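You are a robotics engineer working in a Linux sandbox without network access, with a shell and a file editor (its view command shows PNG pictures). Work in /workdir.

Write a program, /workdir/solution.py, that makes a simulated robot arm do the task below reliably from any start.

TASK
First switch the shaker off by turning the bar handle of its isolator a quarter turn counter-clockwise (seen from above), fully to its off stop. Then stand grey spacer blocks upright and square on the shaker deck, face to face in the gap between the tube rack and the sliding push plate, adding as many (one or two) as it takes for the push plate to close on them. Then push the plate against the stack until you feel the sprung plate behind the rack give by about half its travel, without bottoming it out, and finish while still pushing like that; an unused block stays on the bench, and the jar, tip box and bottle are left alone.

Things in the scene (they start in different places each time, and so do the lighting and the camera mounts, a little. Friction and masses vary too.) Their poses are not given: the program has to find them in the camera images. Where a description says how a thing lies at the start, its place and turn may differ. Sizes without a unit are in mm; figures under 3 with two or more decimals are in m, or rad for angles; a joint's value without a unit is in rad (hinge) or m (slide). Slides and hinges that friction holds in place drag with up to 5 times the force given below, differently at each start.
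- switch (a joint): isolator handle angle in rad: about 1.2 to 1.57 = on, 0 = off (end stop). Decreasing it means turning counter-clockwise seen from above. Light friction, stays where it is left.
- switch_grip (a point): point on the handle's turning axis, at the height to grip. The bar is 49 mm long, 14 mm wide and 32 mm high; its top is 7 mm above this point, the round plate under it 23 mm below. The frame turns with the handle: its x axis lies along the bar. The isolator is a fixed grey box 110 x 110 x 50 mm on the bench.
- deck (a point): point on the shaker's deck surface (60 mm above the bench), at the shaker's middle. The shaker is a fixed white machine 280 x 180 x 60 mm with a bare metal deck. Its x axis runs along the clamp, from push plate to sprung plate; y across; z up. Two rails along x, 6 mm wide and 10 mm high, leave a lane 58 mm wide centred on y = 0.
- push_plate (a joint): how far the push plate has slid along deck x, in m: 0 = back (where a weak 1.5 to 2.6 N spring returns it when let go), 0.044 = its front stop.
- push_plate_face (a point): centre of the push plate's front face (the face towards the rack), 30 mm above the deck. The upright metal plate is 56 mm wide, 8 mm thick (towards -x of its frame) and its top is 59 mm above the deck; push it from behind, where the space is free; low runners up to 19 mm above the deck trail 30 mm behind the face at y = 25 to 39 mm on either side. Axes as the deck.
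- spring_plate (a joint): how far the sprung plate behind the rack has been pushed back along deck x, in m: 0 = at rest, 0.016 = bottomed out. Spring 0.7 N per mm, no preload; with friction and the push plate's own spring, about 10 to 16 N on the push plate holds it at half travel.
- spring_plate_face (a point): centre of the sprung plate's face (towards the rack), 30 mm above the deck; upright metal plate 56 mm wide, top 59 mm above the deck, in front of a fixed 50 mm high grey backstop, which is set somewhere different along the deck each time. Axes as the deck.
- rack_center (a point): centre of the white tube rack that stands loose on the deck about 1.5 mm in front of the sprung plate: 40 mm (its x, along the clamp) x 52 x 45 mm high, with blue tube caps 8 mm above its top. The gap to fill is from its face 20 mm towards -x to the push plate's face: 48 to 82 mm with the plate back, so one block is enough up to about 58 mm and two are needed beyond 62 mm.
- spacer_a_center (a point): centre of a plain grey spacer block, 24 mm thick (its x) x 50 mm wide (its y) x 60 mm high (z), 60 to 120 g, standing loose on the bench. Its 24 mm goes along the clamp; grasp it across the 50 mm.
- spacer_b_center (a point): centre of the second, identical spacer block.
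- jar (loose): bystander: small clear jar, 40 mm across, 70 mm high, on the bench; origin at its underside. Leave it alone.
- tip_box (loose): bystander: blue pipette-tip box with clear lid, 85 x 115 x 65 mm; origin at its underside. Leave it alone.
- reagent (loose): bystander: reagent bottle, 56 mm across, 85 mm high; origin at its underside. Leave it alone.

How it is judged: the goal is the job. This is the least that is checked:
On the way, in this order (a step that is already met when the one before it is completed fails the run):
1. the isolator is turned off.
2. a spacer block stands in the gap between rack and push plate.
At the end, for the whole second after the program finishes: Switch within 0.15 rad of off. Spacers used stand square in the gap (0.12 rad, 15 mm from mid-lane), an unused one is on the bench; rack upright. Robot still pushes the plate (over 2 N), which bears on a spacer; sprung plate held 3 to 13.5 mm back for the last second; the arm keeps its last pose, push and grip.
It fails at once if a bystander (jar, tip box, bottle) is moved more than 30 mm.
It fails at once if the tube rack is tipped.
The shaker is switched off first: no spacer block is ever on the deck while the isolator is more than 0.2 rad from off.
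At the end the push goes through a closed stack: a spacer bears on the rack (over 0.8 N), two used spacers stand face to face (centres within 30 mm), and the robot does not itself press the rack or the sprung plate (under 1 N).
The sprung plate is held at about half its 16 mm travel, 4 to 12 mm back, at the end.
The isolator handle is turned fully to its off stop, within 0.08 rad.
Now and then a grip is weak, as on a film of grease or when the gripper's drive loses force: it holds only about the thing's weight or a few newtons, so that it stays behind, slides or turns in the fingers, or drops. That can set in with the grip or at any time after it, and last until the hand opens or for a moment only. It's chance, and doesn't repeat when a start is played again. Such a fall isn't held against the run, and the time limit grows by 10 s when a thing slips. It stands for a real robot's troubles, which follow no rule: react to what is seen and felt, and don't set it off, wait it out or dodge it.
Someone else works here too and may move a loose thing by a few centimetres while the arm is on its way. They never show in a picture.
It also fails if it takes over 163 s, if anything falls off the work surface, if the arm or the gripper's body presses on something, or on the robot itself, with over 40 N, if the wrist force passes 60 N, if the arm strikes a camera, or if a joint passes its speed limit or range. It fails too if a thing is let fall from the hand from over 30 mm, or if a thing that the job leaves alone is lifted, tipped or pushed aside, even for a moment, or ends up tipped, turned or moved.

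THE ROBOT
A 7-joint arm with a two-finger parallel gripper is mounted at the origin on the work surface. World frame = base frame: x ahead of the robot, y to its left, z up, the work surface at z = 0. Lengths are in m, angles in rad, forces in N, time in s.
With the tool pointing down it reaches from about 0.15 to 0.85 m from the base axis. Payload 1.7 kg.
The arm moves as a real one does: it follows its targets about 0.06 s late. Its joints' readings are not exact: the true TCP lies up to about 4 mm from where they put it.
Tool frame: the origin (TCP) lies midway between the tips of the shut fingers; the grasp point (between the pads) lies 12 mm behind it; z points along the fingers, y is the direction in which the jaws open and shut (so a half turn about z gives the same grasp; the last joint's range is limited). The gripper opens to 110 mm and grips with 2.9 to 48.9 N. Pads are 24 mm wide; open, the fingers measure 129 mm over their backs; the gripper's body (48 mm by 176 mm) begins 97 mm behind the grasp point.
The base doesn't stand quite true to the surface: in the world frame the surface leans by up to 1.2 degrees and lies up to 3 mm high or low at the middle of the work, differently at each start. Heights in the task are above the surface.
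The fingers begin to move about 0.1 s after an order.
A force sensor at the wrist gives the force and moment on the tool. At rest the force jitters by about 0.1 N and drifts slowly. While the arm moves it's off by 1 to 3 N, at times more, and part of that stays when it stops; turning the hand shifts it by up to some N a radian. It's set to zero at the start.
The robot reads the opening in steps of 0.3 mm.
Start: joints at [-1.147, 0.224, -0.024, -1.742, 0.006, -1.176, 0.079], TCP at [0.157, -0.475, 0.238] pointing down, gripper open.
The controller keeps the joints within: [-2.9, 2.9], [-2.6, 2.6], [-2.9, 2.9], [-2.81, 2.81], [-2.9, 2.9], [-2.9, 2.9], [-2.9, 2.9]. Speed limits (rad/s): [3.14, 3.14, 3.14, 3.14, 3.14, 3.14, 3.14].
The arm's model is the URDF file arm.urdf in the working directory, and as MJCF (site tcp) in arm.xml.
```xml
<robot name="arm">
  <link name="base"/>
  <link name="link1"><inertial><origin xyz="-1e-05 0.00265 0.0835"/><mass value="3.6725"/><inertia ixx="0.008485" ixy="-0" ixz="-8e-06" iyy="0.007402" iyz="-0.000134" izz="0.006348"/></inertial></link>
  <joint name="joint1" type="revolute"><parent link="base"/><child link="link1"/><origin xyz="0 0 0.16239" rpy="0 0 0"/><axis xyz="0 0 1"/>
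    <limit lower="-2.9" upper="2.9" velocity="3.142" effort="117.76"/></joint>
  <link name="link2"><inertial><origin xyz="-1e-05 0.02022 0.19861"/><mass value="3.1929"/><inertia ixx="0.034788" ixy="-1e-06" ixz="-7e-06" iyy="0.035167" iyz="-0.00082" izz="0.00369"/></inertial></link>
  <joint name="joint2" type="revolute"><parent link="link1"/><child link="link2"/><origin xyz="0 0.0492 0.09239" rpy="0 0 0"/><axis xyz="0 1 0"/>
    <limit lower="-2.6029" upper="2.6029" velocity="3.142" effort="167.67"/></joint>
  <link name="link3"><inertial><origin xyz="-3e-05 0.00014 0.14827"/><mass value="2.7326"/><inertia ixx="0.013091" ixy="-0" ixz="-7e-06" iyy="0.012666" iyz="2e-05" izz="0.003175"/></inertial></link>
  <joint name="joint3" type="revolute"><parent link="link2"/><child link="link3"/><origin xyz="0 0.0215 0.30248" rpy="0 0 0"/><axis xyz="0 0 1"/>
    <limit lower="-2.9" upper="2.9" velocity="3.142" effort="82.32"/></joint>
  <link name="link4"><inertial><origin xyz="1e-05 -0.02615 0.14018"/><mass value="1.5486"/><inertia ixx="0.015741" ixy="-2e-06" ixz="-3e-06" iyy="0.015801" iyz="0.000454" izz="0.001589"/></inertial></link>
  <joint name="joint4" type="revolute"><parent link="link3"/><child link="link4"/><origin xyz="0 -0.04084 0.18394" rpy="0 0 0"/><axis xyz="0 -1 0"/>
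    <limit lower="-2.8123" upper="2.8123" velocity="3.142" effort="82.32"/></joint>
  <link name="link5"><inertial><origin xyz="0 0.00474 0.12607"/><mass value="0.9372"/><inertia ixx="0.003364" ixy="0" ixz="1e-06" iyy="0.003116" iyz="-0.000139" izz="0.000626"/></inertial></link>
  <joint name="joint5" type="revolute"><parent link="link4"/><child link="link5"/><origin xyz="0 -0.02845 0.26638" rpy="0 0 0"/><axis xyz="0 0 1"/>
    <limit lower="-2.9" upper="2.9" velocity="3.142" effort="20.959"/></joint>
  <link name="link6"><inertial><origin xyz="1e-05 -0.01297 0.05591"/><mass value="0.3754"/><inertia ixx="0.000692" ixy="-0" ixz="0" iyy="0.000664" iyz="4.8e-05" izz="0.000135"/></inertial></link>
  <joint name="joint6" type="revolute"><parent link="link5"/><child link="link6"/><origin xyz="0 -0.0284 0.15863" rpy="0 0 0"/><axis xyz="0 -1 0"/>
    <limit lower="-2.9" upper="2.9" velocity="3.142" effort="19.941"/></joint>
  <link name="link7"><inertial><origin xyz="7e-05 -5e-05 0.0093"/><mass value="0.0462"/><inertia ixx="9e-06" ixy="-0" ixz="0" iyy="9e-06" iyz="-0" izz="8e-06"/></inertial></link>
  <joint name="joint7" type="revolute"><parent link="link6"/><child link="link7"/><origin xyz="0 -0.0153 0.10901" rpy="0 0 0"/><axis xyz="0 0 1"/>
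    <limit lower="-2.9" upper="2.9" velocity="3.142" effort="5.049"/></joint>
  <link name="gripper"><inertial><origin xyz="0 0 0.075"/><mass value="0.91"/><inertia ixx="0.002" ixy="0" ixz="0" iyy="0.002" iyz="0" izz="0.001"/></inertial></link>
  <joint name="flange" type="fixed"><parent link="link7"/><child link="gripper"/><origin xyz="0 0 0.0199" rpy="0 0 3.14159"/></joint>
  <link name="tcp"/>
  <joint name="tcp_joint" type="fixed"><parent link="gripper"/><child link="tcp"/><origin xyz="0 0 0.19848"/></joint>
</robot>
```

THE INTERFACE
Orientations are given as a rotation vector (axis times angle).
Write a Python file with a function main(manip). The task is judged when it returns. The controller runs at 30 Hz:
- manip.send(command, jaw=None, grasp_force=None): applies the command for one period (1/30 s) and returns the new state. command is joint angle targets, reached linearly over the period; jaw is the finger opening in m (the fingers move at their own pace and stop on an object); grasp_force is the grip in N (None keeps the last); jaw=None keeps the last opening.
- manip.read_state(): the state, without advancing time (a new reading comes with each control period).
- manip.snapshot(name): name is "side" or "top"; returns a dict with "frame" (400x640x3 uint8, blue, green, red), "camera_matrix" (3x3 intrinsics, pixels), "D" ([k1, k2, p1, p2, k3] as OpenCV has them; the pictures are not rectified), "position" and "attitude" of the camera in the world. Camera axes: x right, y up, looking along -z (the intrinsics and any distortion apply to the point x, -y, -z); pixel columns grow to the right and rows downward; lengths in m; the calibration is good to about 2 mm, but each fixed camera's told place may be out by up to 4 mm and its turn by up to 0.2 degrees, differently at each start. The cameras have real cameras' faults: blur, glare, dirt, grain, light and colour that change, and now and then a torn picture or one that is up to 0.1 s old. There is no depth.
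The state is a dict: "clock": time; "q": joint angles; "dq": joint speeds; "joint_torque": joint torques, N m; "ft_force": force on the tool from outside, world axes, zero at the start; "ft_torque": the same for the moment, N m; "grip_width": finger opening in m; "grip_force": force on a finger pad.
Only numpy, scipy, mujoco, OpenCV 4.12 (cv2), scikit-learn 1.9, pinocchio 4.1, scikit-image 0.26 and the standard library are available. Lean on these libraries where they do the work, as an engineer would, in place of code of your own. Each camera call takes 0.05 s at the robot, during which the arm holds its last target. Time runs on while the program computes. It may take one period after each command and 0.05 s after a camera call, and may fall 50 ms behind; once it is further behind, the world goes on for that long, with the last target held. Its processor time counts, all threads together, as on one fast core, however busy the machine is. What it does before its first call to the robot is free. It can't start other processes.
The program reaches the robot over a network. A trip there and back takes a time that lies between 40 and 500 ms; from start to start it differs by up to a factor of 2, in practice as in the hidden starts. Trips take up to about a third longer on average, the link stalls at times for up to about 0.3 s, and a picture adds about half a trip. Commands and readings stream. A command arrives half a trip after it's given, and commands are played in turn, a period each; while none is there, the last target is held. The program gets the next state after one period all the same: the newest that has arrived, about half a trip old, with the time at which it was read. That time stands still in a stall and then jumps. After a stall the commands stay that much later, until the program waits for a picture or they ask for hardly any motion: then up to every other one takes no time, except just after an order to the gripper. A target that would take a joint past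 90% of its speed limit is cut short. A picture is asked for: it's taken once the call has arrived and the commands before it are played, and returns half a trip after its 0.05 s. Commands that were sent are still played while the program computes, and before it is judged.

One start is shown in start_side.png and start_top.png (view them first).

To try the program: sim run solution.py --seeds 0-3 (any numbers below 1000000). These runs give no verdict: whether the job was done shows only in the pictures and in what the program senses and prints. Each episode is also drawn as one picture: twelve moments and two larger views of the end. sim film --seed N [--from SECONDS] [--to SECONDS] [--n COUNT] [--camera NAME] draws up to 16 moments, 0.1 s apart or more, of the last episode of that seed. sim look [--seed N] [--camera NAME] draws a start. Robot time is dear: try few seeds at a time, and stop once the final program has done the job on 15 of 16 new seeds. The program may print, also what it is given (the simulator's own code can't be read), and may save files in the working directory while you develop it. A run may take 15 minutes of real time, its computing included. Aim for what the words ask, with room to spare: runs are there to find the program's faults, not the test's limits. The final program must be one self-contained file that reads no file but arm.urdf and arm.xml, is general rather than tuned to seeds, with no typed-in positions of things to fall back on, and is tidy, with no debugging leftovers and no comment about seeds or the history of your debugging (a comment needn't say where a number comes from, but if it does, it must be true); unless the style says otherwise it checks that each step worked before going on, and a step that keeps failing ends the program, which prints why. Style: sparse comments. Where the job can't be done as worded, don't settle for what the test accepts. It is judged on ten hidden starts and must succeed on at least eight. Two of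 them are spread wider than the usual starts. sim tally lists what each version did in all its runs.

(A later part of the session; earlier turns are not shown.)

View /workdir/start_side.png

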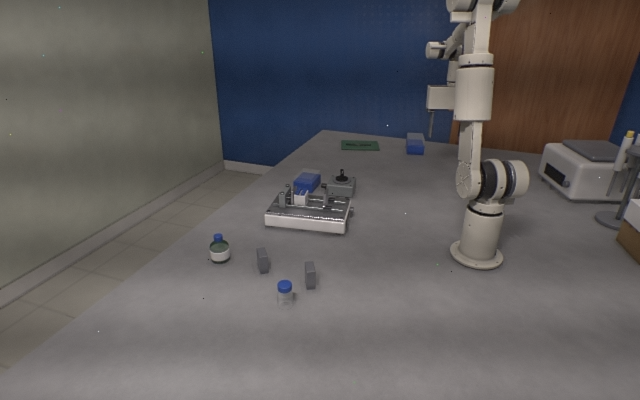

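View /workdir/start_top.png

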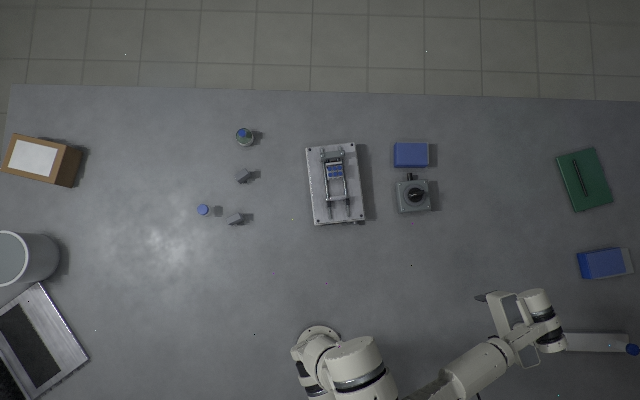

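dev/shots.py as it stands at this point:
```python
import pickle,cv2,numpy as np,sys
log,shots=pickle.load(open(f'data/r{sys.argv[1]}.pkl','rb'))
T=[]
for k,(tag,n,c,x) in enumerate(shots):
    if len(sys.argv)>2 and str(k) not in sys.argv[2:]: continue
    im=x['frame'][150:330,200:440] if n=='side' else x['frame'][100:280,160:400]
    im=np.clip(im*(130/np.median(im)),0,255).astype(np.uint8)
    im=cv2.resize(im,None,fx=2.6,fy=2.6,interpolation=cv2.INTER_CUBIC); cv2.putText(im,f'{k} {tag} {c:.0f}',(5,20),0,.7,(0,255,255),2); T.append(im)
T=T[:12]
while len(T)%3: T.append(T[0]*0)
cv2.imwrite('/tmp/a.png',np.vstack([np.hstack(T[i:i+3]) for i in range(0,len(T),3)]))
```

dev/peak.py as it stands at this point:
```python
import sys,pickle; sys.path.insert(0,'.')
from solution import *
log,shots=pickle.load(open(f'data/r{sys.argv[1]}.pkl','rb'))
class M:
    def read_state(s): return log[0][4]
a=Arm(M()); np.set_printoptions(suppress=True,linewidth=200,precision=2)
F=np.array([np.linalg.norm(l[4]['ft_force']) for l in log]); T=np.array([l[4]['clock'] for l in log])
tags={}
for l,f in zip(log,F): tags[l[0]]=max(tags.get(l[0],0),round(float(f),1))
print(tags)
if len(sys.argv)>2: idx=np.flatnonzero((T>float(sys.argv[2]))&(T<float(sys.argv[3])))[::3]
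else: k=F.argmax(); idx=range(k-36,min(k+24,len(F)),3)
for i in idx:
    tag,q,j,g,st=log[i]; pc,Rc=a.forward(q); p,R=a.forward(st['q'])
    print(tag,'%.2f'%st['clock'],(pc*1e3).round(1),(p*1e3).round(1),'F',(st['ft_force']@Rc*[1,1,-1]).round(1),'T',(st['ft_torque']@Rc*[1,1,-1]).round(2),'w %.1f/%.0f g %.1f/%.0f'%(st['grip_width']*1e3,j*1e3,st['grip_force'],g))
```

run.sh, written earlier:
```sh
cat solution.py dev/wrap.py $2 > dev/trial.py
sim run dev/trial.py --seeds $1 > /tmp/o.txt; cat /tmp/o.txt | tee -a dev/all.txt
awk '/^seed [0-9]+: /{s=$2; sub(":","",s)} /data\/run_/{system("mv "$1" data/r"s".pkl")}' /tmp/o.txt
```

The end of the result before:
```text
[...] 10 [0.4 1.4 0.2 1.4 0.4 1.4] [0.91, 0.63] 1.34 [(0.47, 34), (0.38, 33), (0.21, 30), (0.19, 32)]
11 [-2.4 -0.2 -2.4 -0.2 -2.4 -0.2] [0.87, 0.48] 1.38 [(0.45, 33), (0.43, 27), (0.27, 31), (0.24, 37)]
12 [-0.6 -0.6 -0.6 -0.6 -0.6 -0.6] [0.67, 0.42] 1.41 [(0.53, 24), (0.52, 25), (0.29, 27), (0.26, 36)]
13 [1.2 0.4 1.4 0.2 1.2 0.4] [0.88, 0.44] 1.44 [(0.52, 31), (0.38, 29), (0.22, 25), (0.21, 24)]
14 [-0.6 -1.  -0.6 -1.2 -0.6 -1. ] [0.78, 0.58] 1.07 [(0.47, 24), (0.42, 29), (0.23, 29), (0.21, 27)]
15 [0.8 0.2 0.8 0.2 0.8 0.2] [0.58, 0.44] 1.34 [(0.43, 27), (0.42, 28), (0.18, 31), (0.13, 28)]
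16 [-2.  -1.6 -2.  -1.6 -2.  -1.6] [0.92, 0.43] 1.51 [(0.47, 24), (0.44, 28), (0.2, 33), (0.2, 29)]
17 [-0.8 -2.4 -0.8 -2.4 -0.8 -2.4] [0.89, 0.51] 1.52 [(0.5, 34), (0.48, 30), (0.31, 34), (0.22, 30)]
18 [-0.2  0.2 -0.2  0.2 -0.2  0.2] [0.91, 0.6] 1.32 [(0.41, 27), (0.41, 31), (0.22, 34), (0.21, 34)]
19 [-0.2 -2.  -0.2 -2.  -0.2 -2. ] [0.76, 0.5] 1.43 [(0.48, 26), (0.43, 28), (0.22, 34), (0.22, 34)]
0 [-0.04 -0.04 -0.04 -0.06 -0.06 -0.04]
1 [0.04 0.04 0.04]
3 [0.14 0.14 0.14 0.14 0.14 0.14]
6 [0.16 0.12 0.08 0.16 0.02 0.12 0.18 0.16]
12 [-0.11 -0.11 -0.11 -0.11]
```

```bash
cd /workdir; cat > dev/drop.py <<'E'

_send=Rec.send
def send(s,q,jaw=None,grasp_force=None):
    f=sys._getframe(1); job=None; names=[]
    while f:
        if isinstance(f.f_locals.get('self'),Job): job=f.f_locals['self']; names.append(f.f_code.co_name)
        f=f.f_back
    s.n=getattr(s,'n',0)+('place' in names or getattr(s,'n',0)>0)
    if s.n:
        k=min(DROPS,key=lambda g:abs(g-job.gap*1e3)); k=DROPS[k]
        if s.n==k: print('FORCED DROP at',job.arm.pose)
        if k<=s.n<k+8: jaw=0.056
    st=s.m.send(q,jaw=jaw,grasp_force=grasp_force); s.clock=st['clock']; s.log.append((names[1] if len(names)>1 and names[0] in('go','lower') else names[0],np.array(q),jaw,grasp_force,st)); return st
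Rec.send=send
E
cat dev/drop.py > dev/d1.py; echo "DROPS={68.2:30,77.4:44,72.6:62,65.8:95}" >> dev/d1.py; bash dev/run.sh 2,8,9,10 dev/d1.py | cut -c1-330
```

```text
seed 2: ran (109.54 s, 3.5 s of it while the program computed)
  peaks (forces smoothed over 0.04 s; joint_speed as a share of its limit): {'wrist_N': 18.87, 'joint_speed': 0.63}; upsets: ['spacer_a was moved 19 mm at 26.0 s']
  printed:
    0.0 gap 67.8 mm: 2 block(s)
    10.8 DBG drag 0.21519270217696942 0.5913458238059291 -0.03121477054832056 0.013936
    11.4 DBG offset [-0.0052 -0.0004  0.    ]
    13.7 isolator at its stop, seen -0.04 rad from off
    13.7 DBG first [(array([0.4437, 0.3988, 0.0357]), 0.47), (array([0.5255, 0.243 , 0.0334]), 0.42), (array([ 0.3137, -0.4236,  0.0306]), 0.3), (array([ 0.2945, -0.5134,  0.0362]), 0.3), (array([ 0.2988, -0.4415,  0.0349]), 0.28)]
    24.0 DBG offset [-0.0061 -0.0013  0.    ] 0.056012
    26.5 DBG still 0.004031128874149278 0.54192114 0.119416766 [0.3757264, 0.35542783] 0.023181217
    26.5 Trying again: something has been moved
    29.2 DBG track [(array([0.4597, 0.388 , 0.0352]), 0.06, 0.46), (array([0.5251, 0.246 , 0.036 ]), 0.06, 0.42), (array([0.4516, 0.3634, 0.0347]), 0.06, 0.24), (array([0.46  , 0.3856, 0.0135]), 0.024, 0.21)]
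    33.5 DBG still 0.0020615528128088323 0.5561138 0.47554475 [0.15237463] 0.024040869
    42.4 FORCED DROP at [0.4662 0.3455 0.165  1.0364 0.    ]
    43.0 Trying again: the block slipped from the fingers
    44.2 DBG track [(array([0.5021, 0.2712, 0.0305]), 0.06, 0.43), (array([0.491 , 0.2445, 0.0253]), 0.06, 0.23), (array([0.5437, 0.2209, 0.0324]), 0.05, 0.22), (array([0.5096, 0.2868, 0.0173]), 0.024, 0.17)]
    48.4 DBG still 0.0 0.49117312 0.42704597 [0.1894829] 0.061260242
    66.5 DBG land -0.0034983175890515306 True
    69.8 DBG track [(array([0.5449, 0.2195, 0.0341]), 0.06, 0.41), (array([ 0.6139, -0.1492,  0.0216]), 0.06, 0.27), (array([ 0.5741, -0.0229,  0.0715]), 0.024, 0.18), (array([0.5473, 0.2087, 0.0094]), 0.024, 0.17)]
    74.5 DBG still 0.0 0.50329906 0.3695385 [0.24022591, 0.1581731] 0.0067901006
    91.9 DBG land 0.00045984254031694594 True
    93.9 DBG track [(array([ 0.5909, -0.1438,  0.023 ]), 0.06, 0.24), (array([ 0.6336, -0.1453,  0.0232]), 0.05, 0.21), (array([ 0.6144, -0.1517,  0.0247]), 0.05, 0.19), (array([ 0.57  , -0.1379,  0.0233]), 0.06, 0.18)]
    105.4 DBG closed 0.0213 0.020457085922953828 0.005306845909722412 2.3024766734319746
    107.8 DBG [(-12.2, -0.1), (-12.2, -0.1), (-12.1, -0.1), (-8.2, -0.1), (-4.8, -0.2), (-1.6, 0.1), (1.1, 2.2), (4.6, 1.5), (8.0, 1.7), (11.1, 2.5), (14.3, 2.6), (15.5, 2.2), (15.5, 2.3), (15.5, 2.3), (16.3, 2.6), (17.9, 2.5), (19.3, 2.5), (20.5, 2.6), (21.8, 3.5), (23.1, 4.0), (24.4, 4.8), (25.4, 5.6), (25.8, 6.0), (25.8, 6.0)
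    107.8 holding 8.1 N: the sprung plate is back 7.9 mm by travel, 8.3 mm by force
    data/run_1799219343_19017.pkl
seed 8: ran (149.52 s, 5.36 s of it while the program computed)
  peaks (forces smoothed over 0.04 s; joint_speed as a share of its limit): {'wrist_N': 20.85, 'joint_speed': 0.64}; upsets: ['spacer_a was moved 16 mm at 26.2 s']
  printed:
    0.0 gap 77.8 mm: 2 block(s)
    10.9 DBG drag 0.1260636340220551 0.37648341387258333 -0.016925336008838165 0.014204000000000001
    11.7 DBG offset [-0.0003  0.0004  0.    ]
    13.6 isolator at its stop, seen -0.03 rad from off
    13.6 DBG first [(array([0.5553, 0.2285, 0.0278]), 0.45), (array([0.4585, 0.2772, 0.0268]), 0.42), (array([0.5033, 0.2605, 0.0213]), 0.2), (array([0.4489, 0.1308, 0.0307]), 0.2), (array([0.54  , 0.1469, 0.0299]), 0.19), (array([ 0.3068, -0.3894,  0.0263]), 0.18), (array([0.4799, 0.1355, 0.0296]), 0.16), (array([0.6237, 0.1602
    24.6 DBG offset [-0.0005  0.0015  0.    ] 0.056012
    26.6 DBG still 0.004949747468305798 0.49155954 0.10633946 [0.4517307, 0.29468626] 0.013588788
    26.6 Trying again: something has been moved
    29.2 DBG track [(array([0.5629, 0.2415, 0.0273]), 0.06, 0.45), (array([0.4573, 0.2781, 0.0263]), 0.06, 0.43), (array([0.5965, 0.2739, 0.0207]), 0.024, 0.22), (array([0.5393, 0.241 , 0.0285]), 0.06, 0.21)]
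    34.0 DBG still 0.0 0.4939907 0.46353465 [0.23053874, 0.19970068] 0.0075549698
    44.1 FORCED DROP at [0.5319 0.1249 0.165  0.16   0.    ]
    44.8 Trying again: the block slipped from the fingers
    45.9 DBG track [(array([0.4567, 0.283 , 0.029 ]), 0.06, 0.4), (array([0.5159, 0.262 , 0.0245]), 0.05, 0.38), (array([0.5722, 0.2792, 0.0288]), 0.06, 0.21), (array([0.5327, 0.2483, 0.0305]), 0.06, 0.21)]
    50.5 DBG still 0.0007071067811865482 0.3743379 0.3671877 [0.21574599, 0.20648435] 0.0063724415
    63.1 DBG land -0.00011573236028258188 True
    78.1 DBG land -0.0015263498610831872 True
    81.6 DBG track [(array([0.5163, 0.2614, 0.0243]), 0.05, 0.38), (array([0.5888, 0.0475, 0.0767]), 0.024, 0.28), (array([0.4558, 0.2614, 0.0261]), 0.06, 0.23), (array([0.5321, 0.2486, 0.0322]), 0.06, 0.23)]
    86.8 DBG still 0.0011180339887499207 0.47384062 0.43510813 [0.21803407] 0.0077132257
    102.5 DBG land 0.0006120785160486017 True
    105.8 DBG track [(array([0.5183, 0.262 , 0.0271]), 0.06, 0.44), (array([0.4884, 0.2316, 0.0218]), 0.06, 0.29), (array([0.5888, 0.048 , 0.077 ]), 0.024, 0.29), (array([0.4815, 0.2518, 0.0128]), 0.024, 0.26)]
    111.6 DBG still 0.0007071067811865874 0.5217963 0.5027937 [0.22040758] 0.0058031282
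    130.2 DBG land -0.0031928777027167565 True
    132.3 DBG track [(array([0.5871, 0.0448, 0.074 ]), 0.024, 0.22), (array([0.555 , 0.0469, 0.0771]), 0.024, 0.19), (array([0.4884, 0.233 , 0.0299]), 0.06, 0.18), (array([0.4565, 0.2591, 0.0257]), 0.06, 0.17)]
    145.3 DBG closed 0.031299999999999994 0.02938078223120138 0.0059093803553444966 2.1795133303051104
    147.7 DBG [(-12.1, -0.1), (-12.1, -0.2), (-12.1, -0.3), (-8.8, -0.1), (-5.7, -0.3), (-2.5, -0.2), (0.1, 1.1), (3.6, 1.6), (6.9, 2.0), (10.2, 2.1), (13.3, 2.1), (16.6, 2.0), (19.8, 2.2), (23.0, 2.2), (25.4, 2.2), (25.4, 2.1), (25.4, 2.1), (25.5, 2.2), (27.1, 2.3), (28.6, 3.1), (30.0, 2.8), (31.0, 3.6), (32.4, 4.3), (33.5, 5.0
    147.7 holding 8.5 N: the sprung plate is back 7.8 mm by travel, 9.1 mm by force
    data/run_1799219374_19021.pkl
seed 9: ran (65.84 s, 2.58 s of it while the program computed)
  peaks (forces smoothed over 0.04 s; joint_speed as a share of its limit): {'wrist_N': 18.66, 'joint_speed': 0.63}; upsets: ['spacer_a was moved 22 mm at 26.7 s']
  printed:
    0.0 gap 72.6 mm: 2 block(s)
    11.5 DBG drag 0.19786800748844657 0.5759254840773507 -0.039635673430829854 0.013936
    12.2 DBG offset [-0.0053 -0.0016  0.    ]
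    14.3 isolator at its stop, seen 0.05 rad from off
    14.3 DBG first [(array([0.5534, 0.2579, 0.0292]), 0.44), (array([0.4835, 0.2119, 0.0328]), 0.43), (array([0.4945, 0.173 , 0.033 ]), 0.21), (array([0.5514, 0.1757, 0.0213]), 0.18), (array([ 0.6776, -0.1125,  0.026 ]), 0.16), (array([0.5286, 0.2048, 0.0234]), 0.16)]
    25.0 DBG offset [-0.0045 -0.0013  0.    ] 0.056012
    27.1 DBG still 0.0038078865529319068 0.484744 0.2591069 [0.45517087, 0.4628321] 0.00632658
    27.1 Trying again: something has been moved
    29.8 DBG track [(array([0.4843, 0.2098, 0.0314]), 0.06, 0.43), (array([0.5326, 0.2466, 0.0285]), 0.06, 0.41), (array([0.5497, 0.2503, 0.009 ]), 0.024, 0.27), (array([0.5633, 0.2121, 0.0142]), 0.024, 0.26)]
    34.3 DBG still 0.0007071067811865089 0.5096457 0.38731217 [0.23815721, 0.17873028] 0.0026386399
    44.5 FORCED DROP at [0.5688 0.0181 0.165  0.1554 0.    ]
    45.6 DBG land 0.07492634804053128 False
    45.6 Trying again: the block slipped from the fingers
    46.8 DBG track [(array([0.4843, 0.2098, 0.0309]), 0.06, 0.43), (array([ 0.6362, -0.1812,  0.0298]), 0.06, 0.28), (array([ 0.5797, -0.029 ,  0.0846]), 0.06, 0.26), (array([ 0.6052, -0.1031,  0.0897]), 0.05, 0.22)]
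    51.3 DBG still 0.0005000000000000004 0.52303416 0.38294923 [0.20141071, 0.20676573] 0.0054892562
    64.0 DBG land 0.06077464438289937 True
    64.0 Trying again: the block met something on the way down
    64.1 Stopped: the block slipped from the fingers
    data/run_1799219316_19020.pkl
seed 10: ran (41.98 s, 1.47 s of it while the program computed)
  peaks (forces smoothed over 0.04 s; joint_speed as a share of its limit): {'wrist_N': 19.45, 'joint_speed': 0.62}
  printed:
    0.0 gap 65.8 mm: 2 block(s)
    11.2 DBG drag 0.12745998655697224 0.39556591149992565 -0.02516079352383338 0.013936
    11.9 DBG offset [ 0.0006 -0.001   0.    ]
    14.0 isolator at its stop, seen -0.07 rad from off
    14.0 DBG first [(array([0.447 , 0.2727, 0.0339]), 0.47), (array([0.5407, 0.369 , 0.0333]), 0.38), (array([ 0.4642, -0.4164,  0.0331]), 0.28), (array([ 0.4058, -0.151 ,  0.0293]), 0.2), (array([ 0.391 , -0.1652,  0.0272]), 0.2), (array([0.4558, 0.2455, 0.0326]), 0.2), (array([ 0.5936, -0.1658,  0.0298]), 0.16)]
    25.4 DBG offset [0.0003 0.     0.    ] 0.056012
    27.5 DBG still 0.001581138830084191 0.4830008 0.4425879 [0.21610081] 0.010558078
    39.1 FORCED DROP at [ 0.5774 -0.0264  0.165  -0.203   0.    ]
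    40.1 DBG land 0.07503698278218013 False
    40.1 Trying again: the block met something on the way down
    40.1 Stopped: the block slipped from the fingers
    data/run_1799219298_19023.pkl
seed 2 drawn, picture: /workdir/pics/film_31_2.png
seed 8 drawn, picture: /workdir/pics/film_31_8.png
seed 9 drawn, picture: /workdir/pics/film_31_9.png
seed 10 drawn, picture: /workdir/pics/film_31_10.png
4 run
```

```bash
cd /workdir; python dev/shots.py 9 12 13 14 15; cp /tmp/a.png /tmp/b.png; python dev/shots.py 8 13 14 17 18 21 22;  python dev/peak.py 10 38.8 41 | cut -c1-140;  python dev/peak.py 9 62.8 65| cut -c1-140
```

View /tmp/b.png

View /tmp/a.png

View /workdir/pics/film_31_10.png

```text
{'turn_handle': 14.0, 'look': 4.2, 'feel_clamp': 12.9, 'hover': 20.2, 'grasp': 2.0, 'release': 0.7, 'pick': 2.8, 'place': 4.8, 'land': 3.0, 
land 38.81 [577.4 -26.4 165. ] [584.3   8.2 165.1] F [-0.5  0.8  0.2] T [ 0.01 -0.01  0.01] w 49.8/0 g 30.0/7
land 38.92 [577.4 -26.4 165. ] [581.3  -6.9 165.1] F [-0.4 -0.  -0.5] T [-0.01 -0.01  0.02] w 49.8/0 g 30.0/7
land 39.01 [577.4 -26.4 165. ] [579.2 -17.5 165.1] F [-0.5  0.4 -0.9] T [-0.02 -0.    0.02] w 49.8/0 g 30.0/7
land 39.11 [577.4 -26.4 165. ] [577.7 -25.2 165.1] F [-0.1  1.4 -1.1] T [-0.04  0.    0.01] w 49.8/0 g 30.0/7
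land 39.22 [577.4 -26.4 165. ] [577.2 -27.5 165.1] F [ 0.1  0.6 -0.9] T [-0.02 -0.    0.02] w 49.8/56 g 7.0/7
land 39.32 [577.4 -26.4 164.6] [577.3 -27.  165. ] F [-0.1  0.3 -1.1] T [0.01 0.   0.01] w 49.8/56 g 7.0/7
land 39.42 [577.4 -26.4 163.4] [577.3 -26.7 165. ] F [ 0.2  0.3 -0.8] T [ 0.01 -0.    0.01] w 49.8/56 g 7.0/7
land 39.51 [577.4 -26.4 161.5] [577.4 -26.5 165. ] F [-0.   0.5 -0.7] T [ 0.01 -0.    0.01] w 49.8/0 g 7.0/7
land 39.61 [577.4 -26.4 159.1] [577.4 -26.4 165. ] F [-0.1  0.4 -0.8] T [0.01 0.   0.02] w 49.8/0 g 7.0/7
land 39.72 [577.4 -26.4 156.3] [577.4 -26.3 165. ] F [-0.2  0.6 -1. ] T [ 0.02 -0.    0.01] w 49.8/0 g 7.0/7
land 39.81 [577.4 -26.4 153.1] [577.4 -26.3 165. ] F [0.1 0.5 0. ] T [0.01 0.   0.01] w 51.7/0 g 0.0/7
land 39.92 [577.4 -26.4 154.6] [577.8 -26.2 165. ] F [-0.2  0.3 -0. ] T [ 0.01 -0.01  0.02] w 55.5/0 g 0.0/7
land 40.02 [577.4 -26.4 162.5] [578.  -26.2 164.2] F [0.2 0.5 0.4] T [ 0.02 -0.    0.02] w 56.0/0 g 0.0/7
set_aside 40.12 [577.1 -25.7 165. ] [577.8 -26.2 161.9] F [0.3 1.3 0.3] T [ 0.02 -0.01  0.03] w 49.6/0 g 0.0/20
{'turn_handle': 13.4, 'look': 4.5, 'feel_clamp': 12.2, 'hover': 18.9, 'grasp': 3.0, 'release': 1.5, 'pick': 3.5, 'place': 4.1, 'land': 15.7,
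land 62.82 [575.3 -23.8 160.8] [575.4 -23.8 164.9] F [-0.4 -0.7 -0.8] T [ 0.    0.01 -0.01] w 50.1/0 g 7.0/7
land 62.92 [575.3 -23.8 158.2] [575.4 -23.7 164.9] F [-0.4 -0.6 -0.8] T [-0.    0.   -0.01] w 50.1/0 g 7.0/7
land 63.02 [575.3 -23.8 155.2] [575.4 -23.6 164.9] F [-0.5 -0.6 -0.9] T [-0.   -0.    0.01] w 50.1/0 g 7.0/7
land 63.12 [575.3 -23.8 152. ] [575.4 -23.6 164.9] F [-0.4 -0.5 -0.9] T [-0.  0.  0.] w 50.1/0 g 7.0/7
land 63.22 [575.3 -23.8 148.6] [575.9 -23.6 164.5] F [-0.2 -0.7 -0.5] T [-0.01  0.01 -0.  ] w 50.1/0 g 7.0/7
land 63.30 [575.3 -23.8 145.2] [575.9 -23.6 163. ] F [-0.2 -0.5 -1.4] T [-0.01 -0.01  0.01] w 50.1/0 g 7.0/7
land 63.42 [575.3 -23.8 141.9] [575.5 -23.6 159.8] F [-0.3 -0.6 -1.3] T [ 0.   -0.01  0.01] w 50.1/0 g 7.0/7
land 63.52 [575.3 -23.8 138.7] [575.4 -23.6 156.5] F [ 0.1 -0.8 -1. ] T [-0. -0. -0.] w 50.1/0 g 7.0/7
land 63.62 [575.3 -23.8 135.9] [575.4 -23.6 153.5] F [-0.2 -0.9 -0.6] T [0. 0. 0.] w 50.1/0 g 7.0/7
land 63.72 [575.3 -23.8 133.5] [575.8 -23.7 150.8] F [-0.8 -1.7  9.2] T [ 0.03 -0.16 -0.02] w 50.1/0 g 7.0/7
land 63.83 [575.3 -23.8 139. ] [576.9 -23.7 148.8] F [-1.4 -1.4 10.8] T [-0.04 -0.21 -0.02] w 50.7/0 g 7.1/7
land 63.92 [575.3 -23.8 148.1] [577.4 -23.8 146. ] F [-1.3 -1.6 11.2] T [-0.2  -0.17 -0.01] w 52.3/0 g 7.4/7
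set_aside 64.02 [575.3 -23.8 151.4] [577.6 -23.3 143.4] F [-1.5 -5.3 15.6] T [ 0.88 -0.18  0.01] w 53.6/0 g 7.4/20
```

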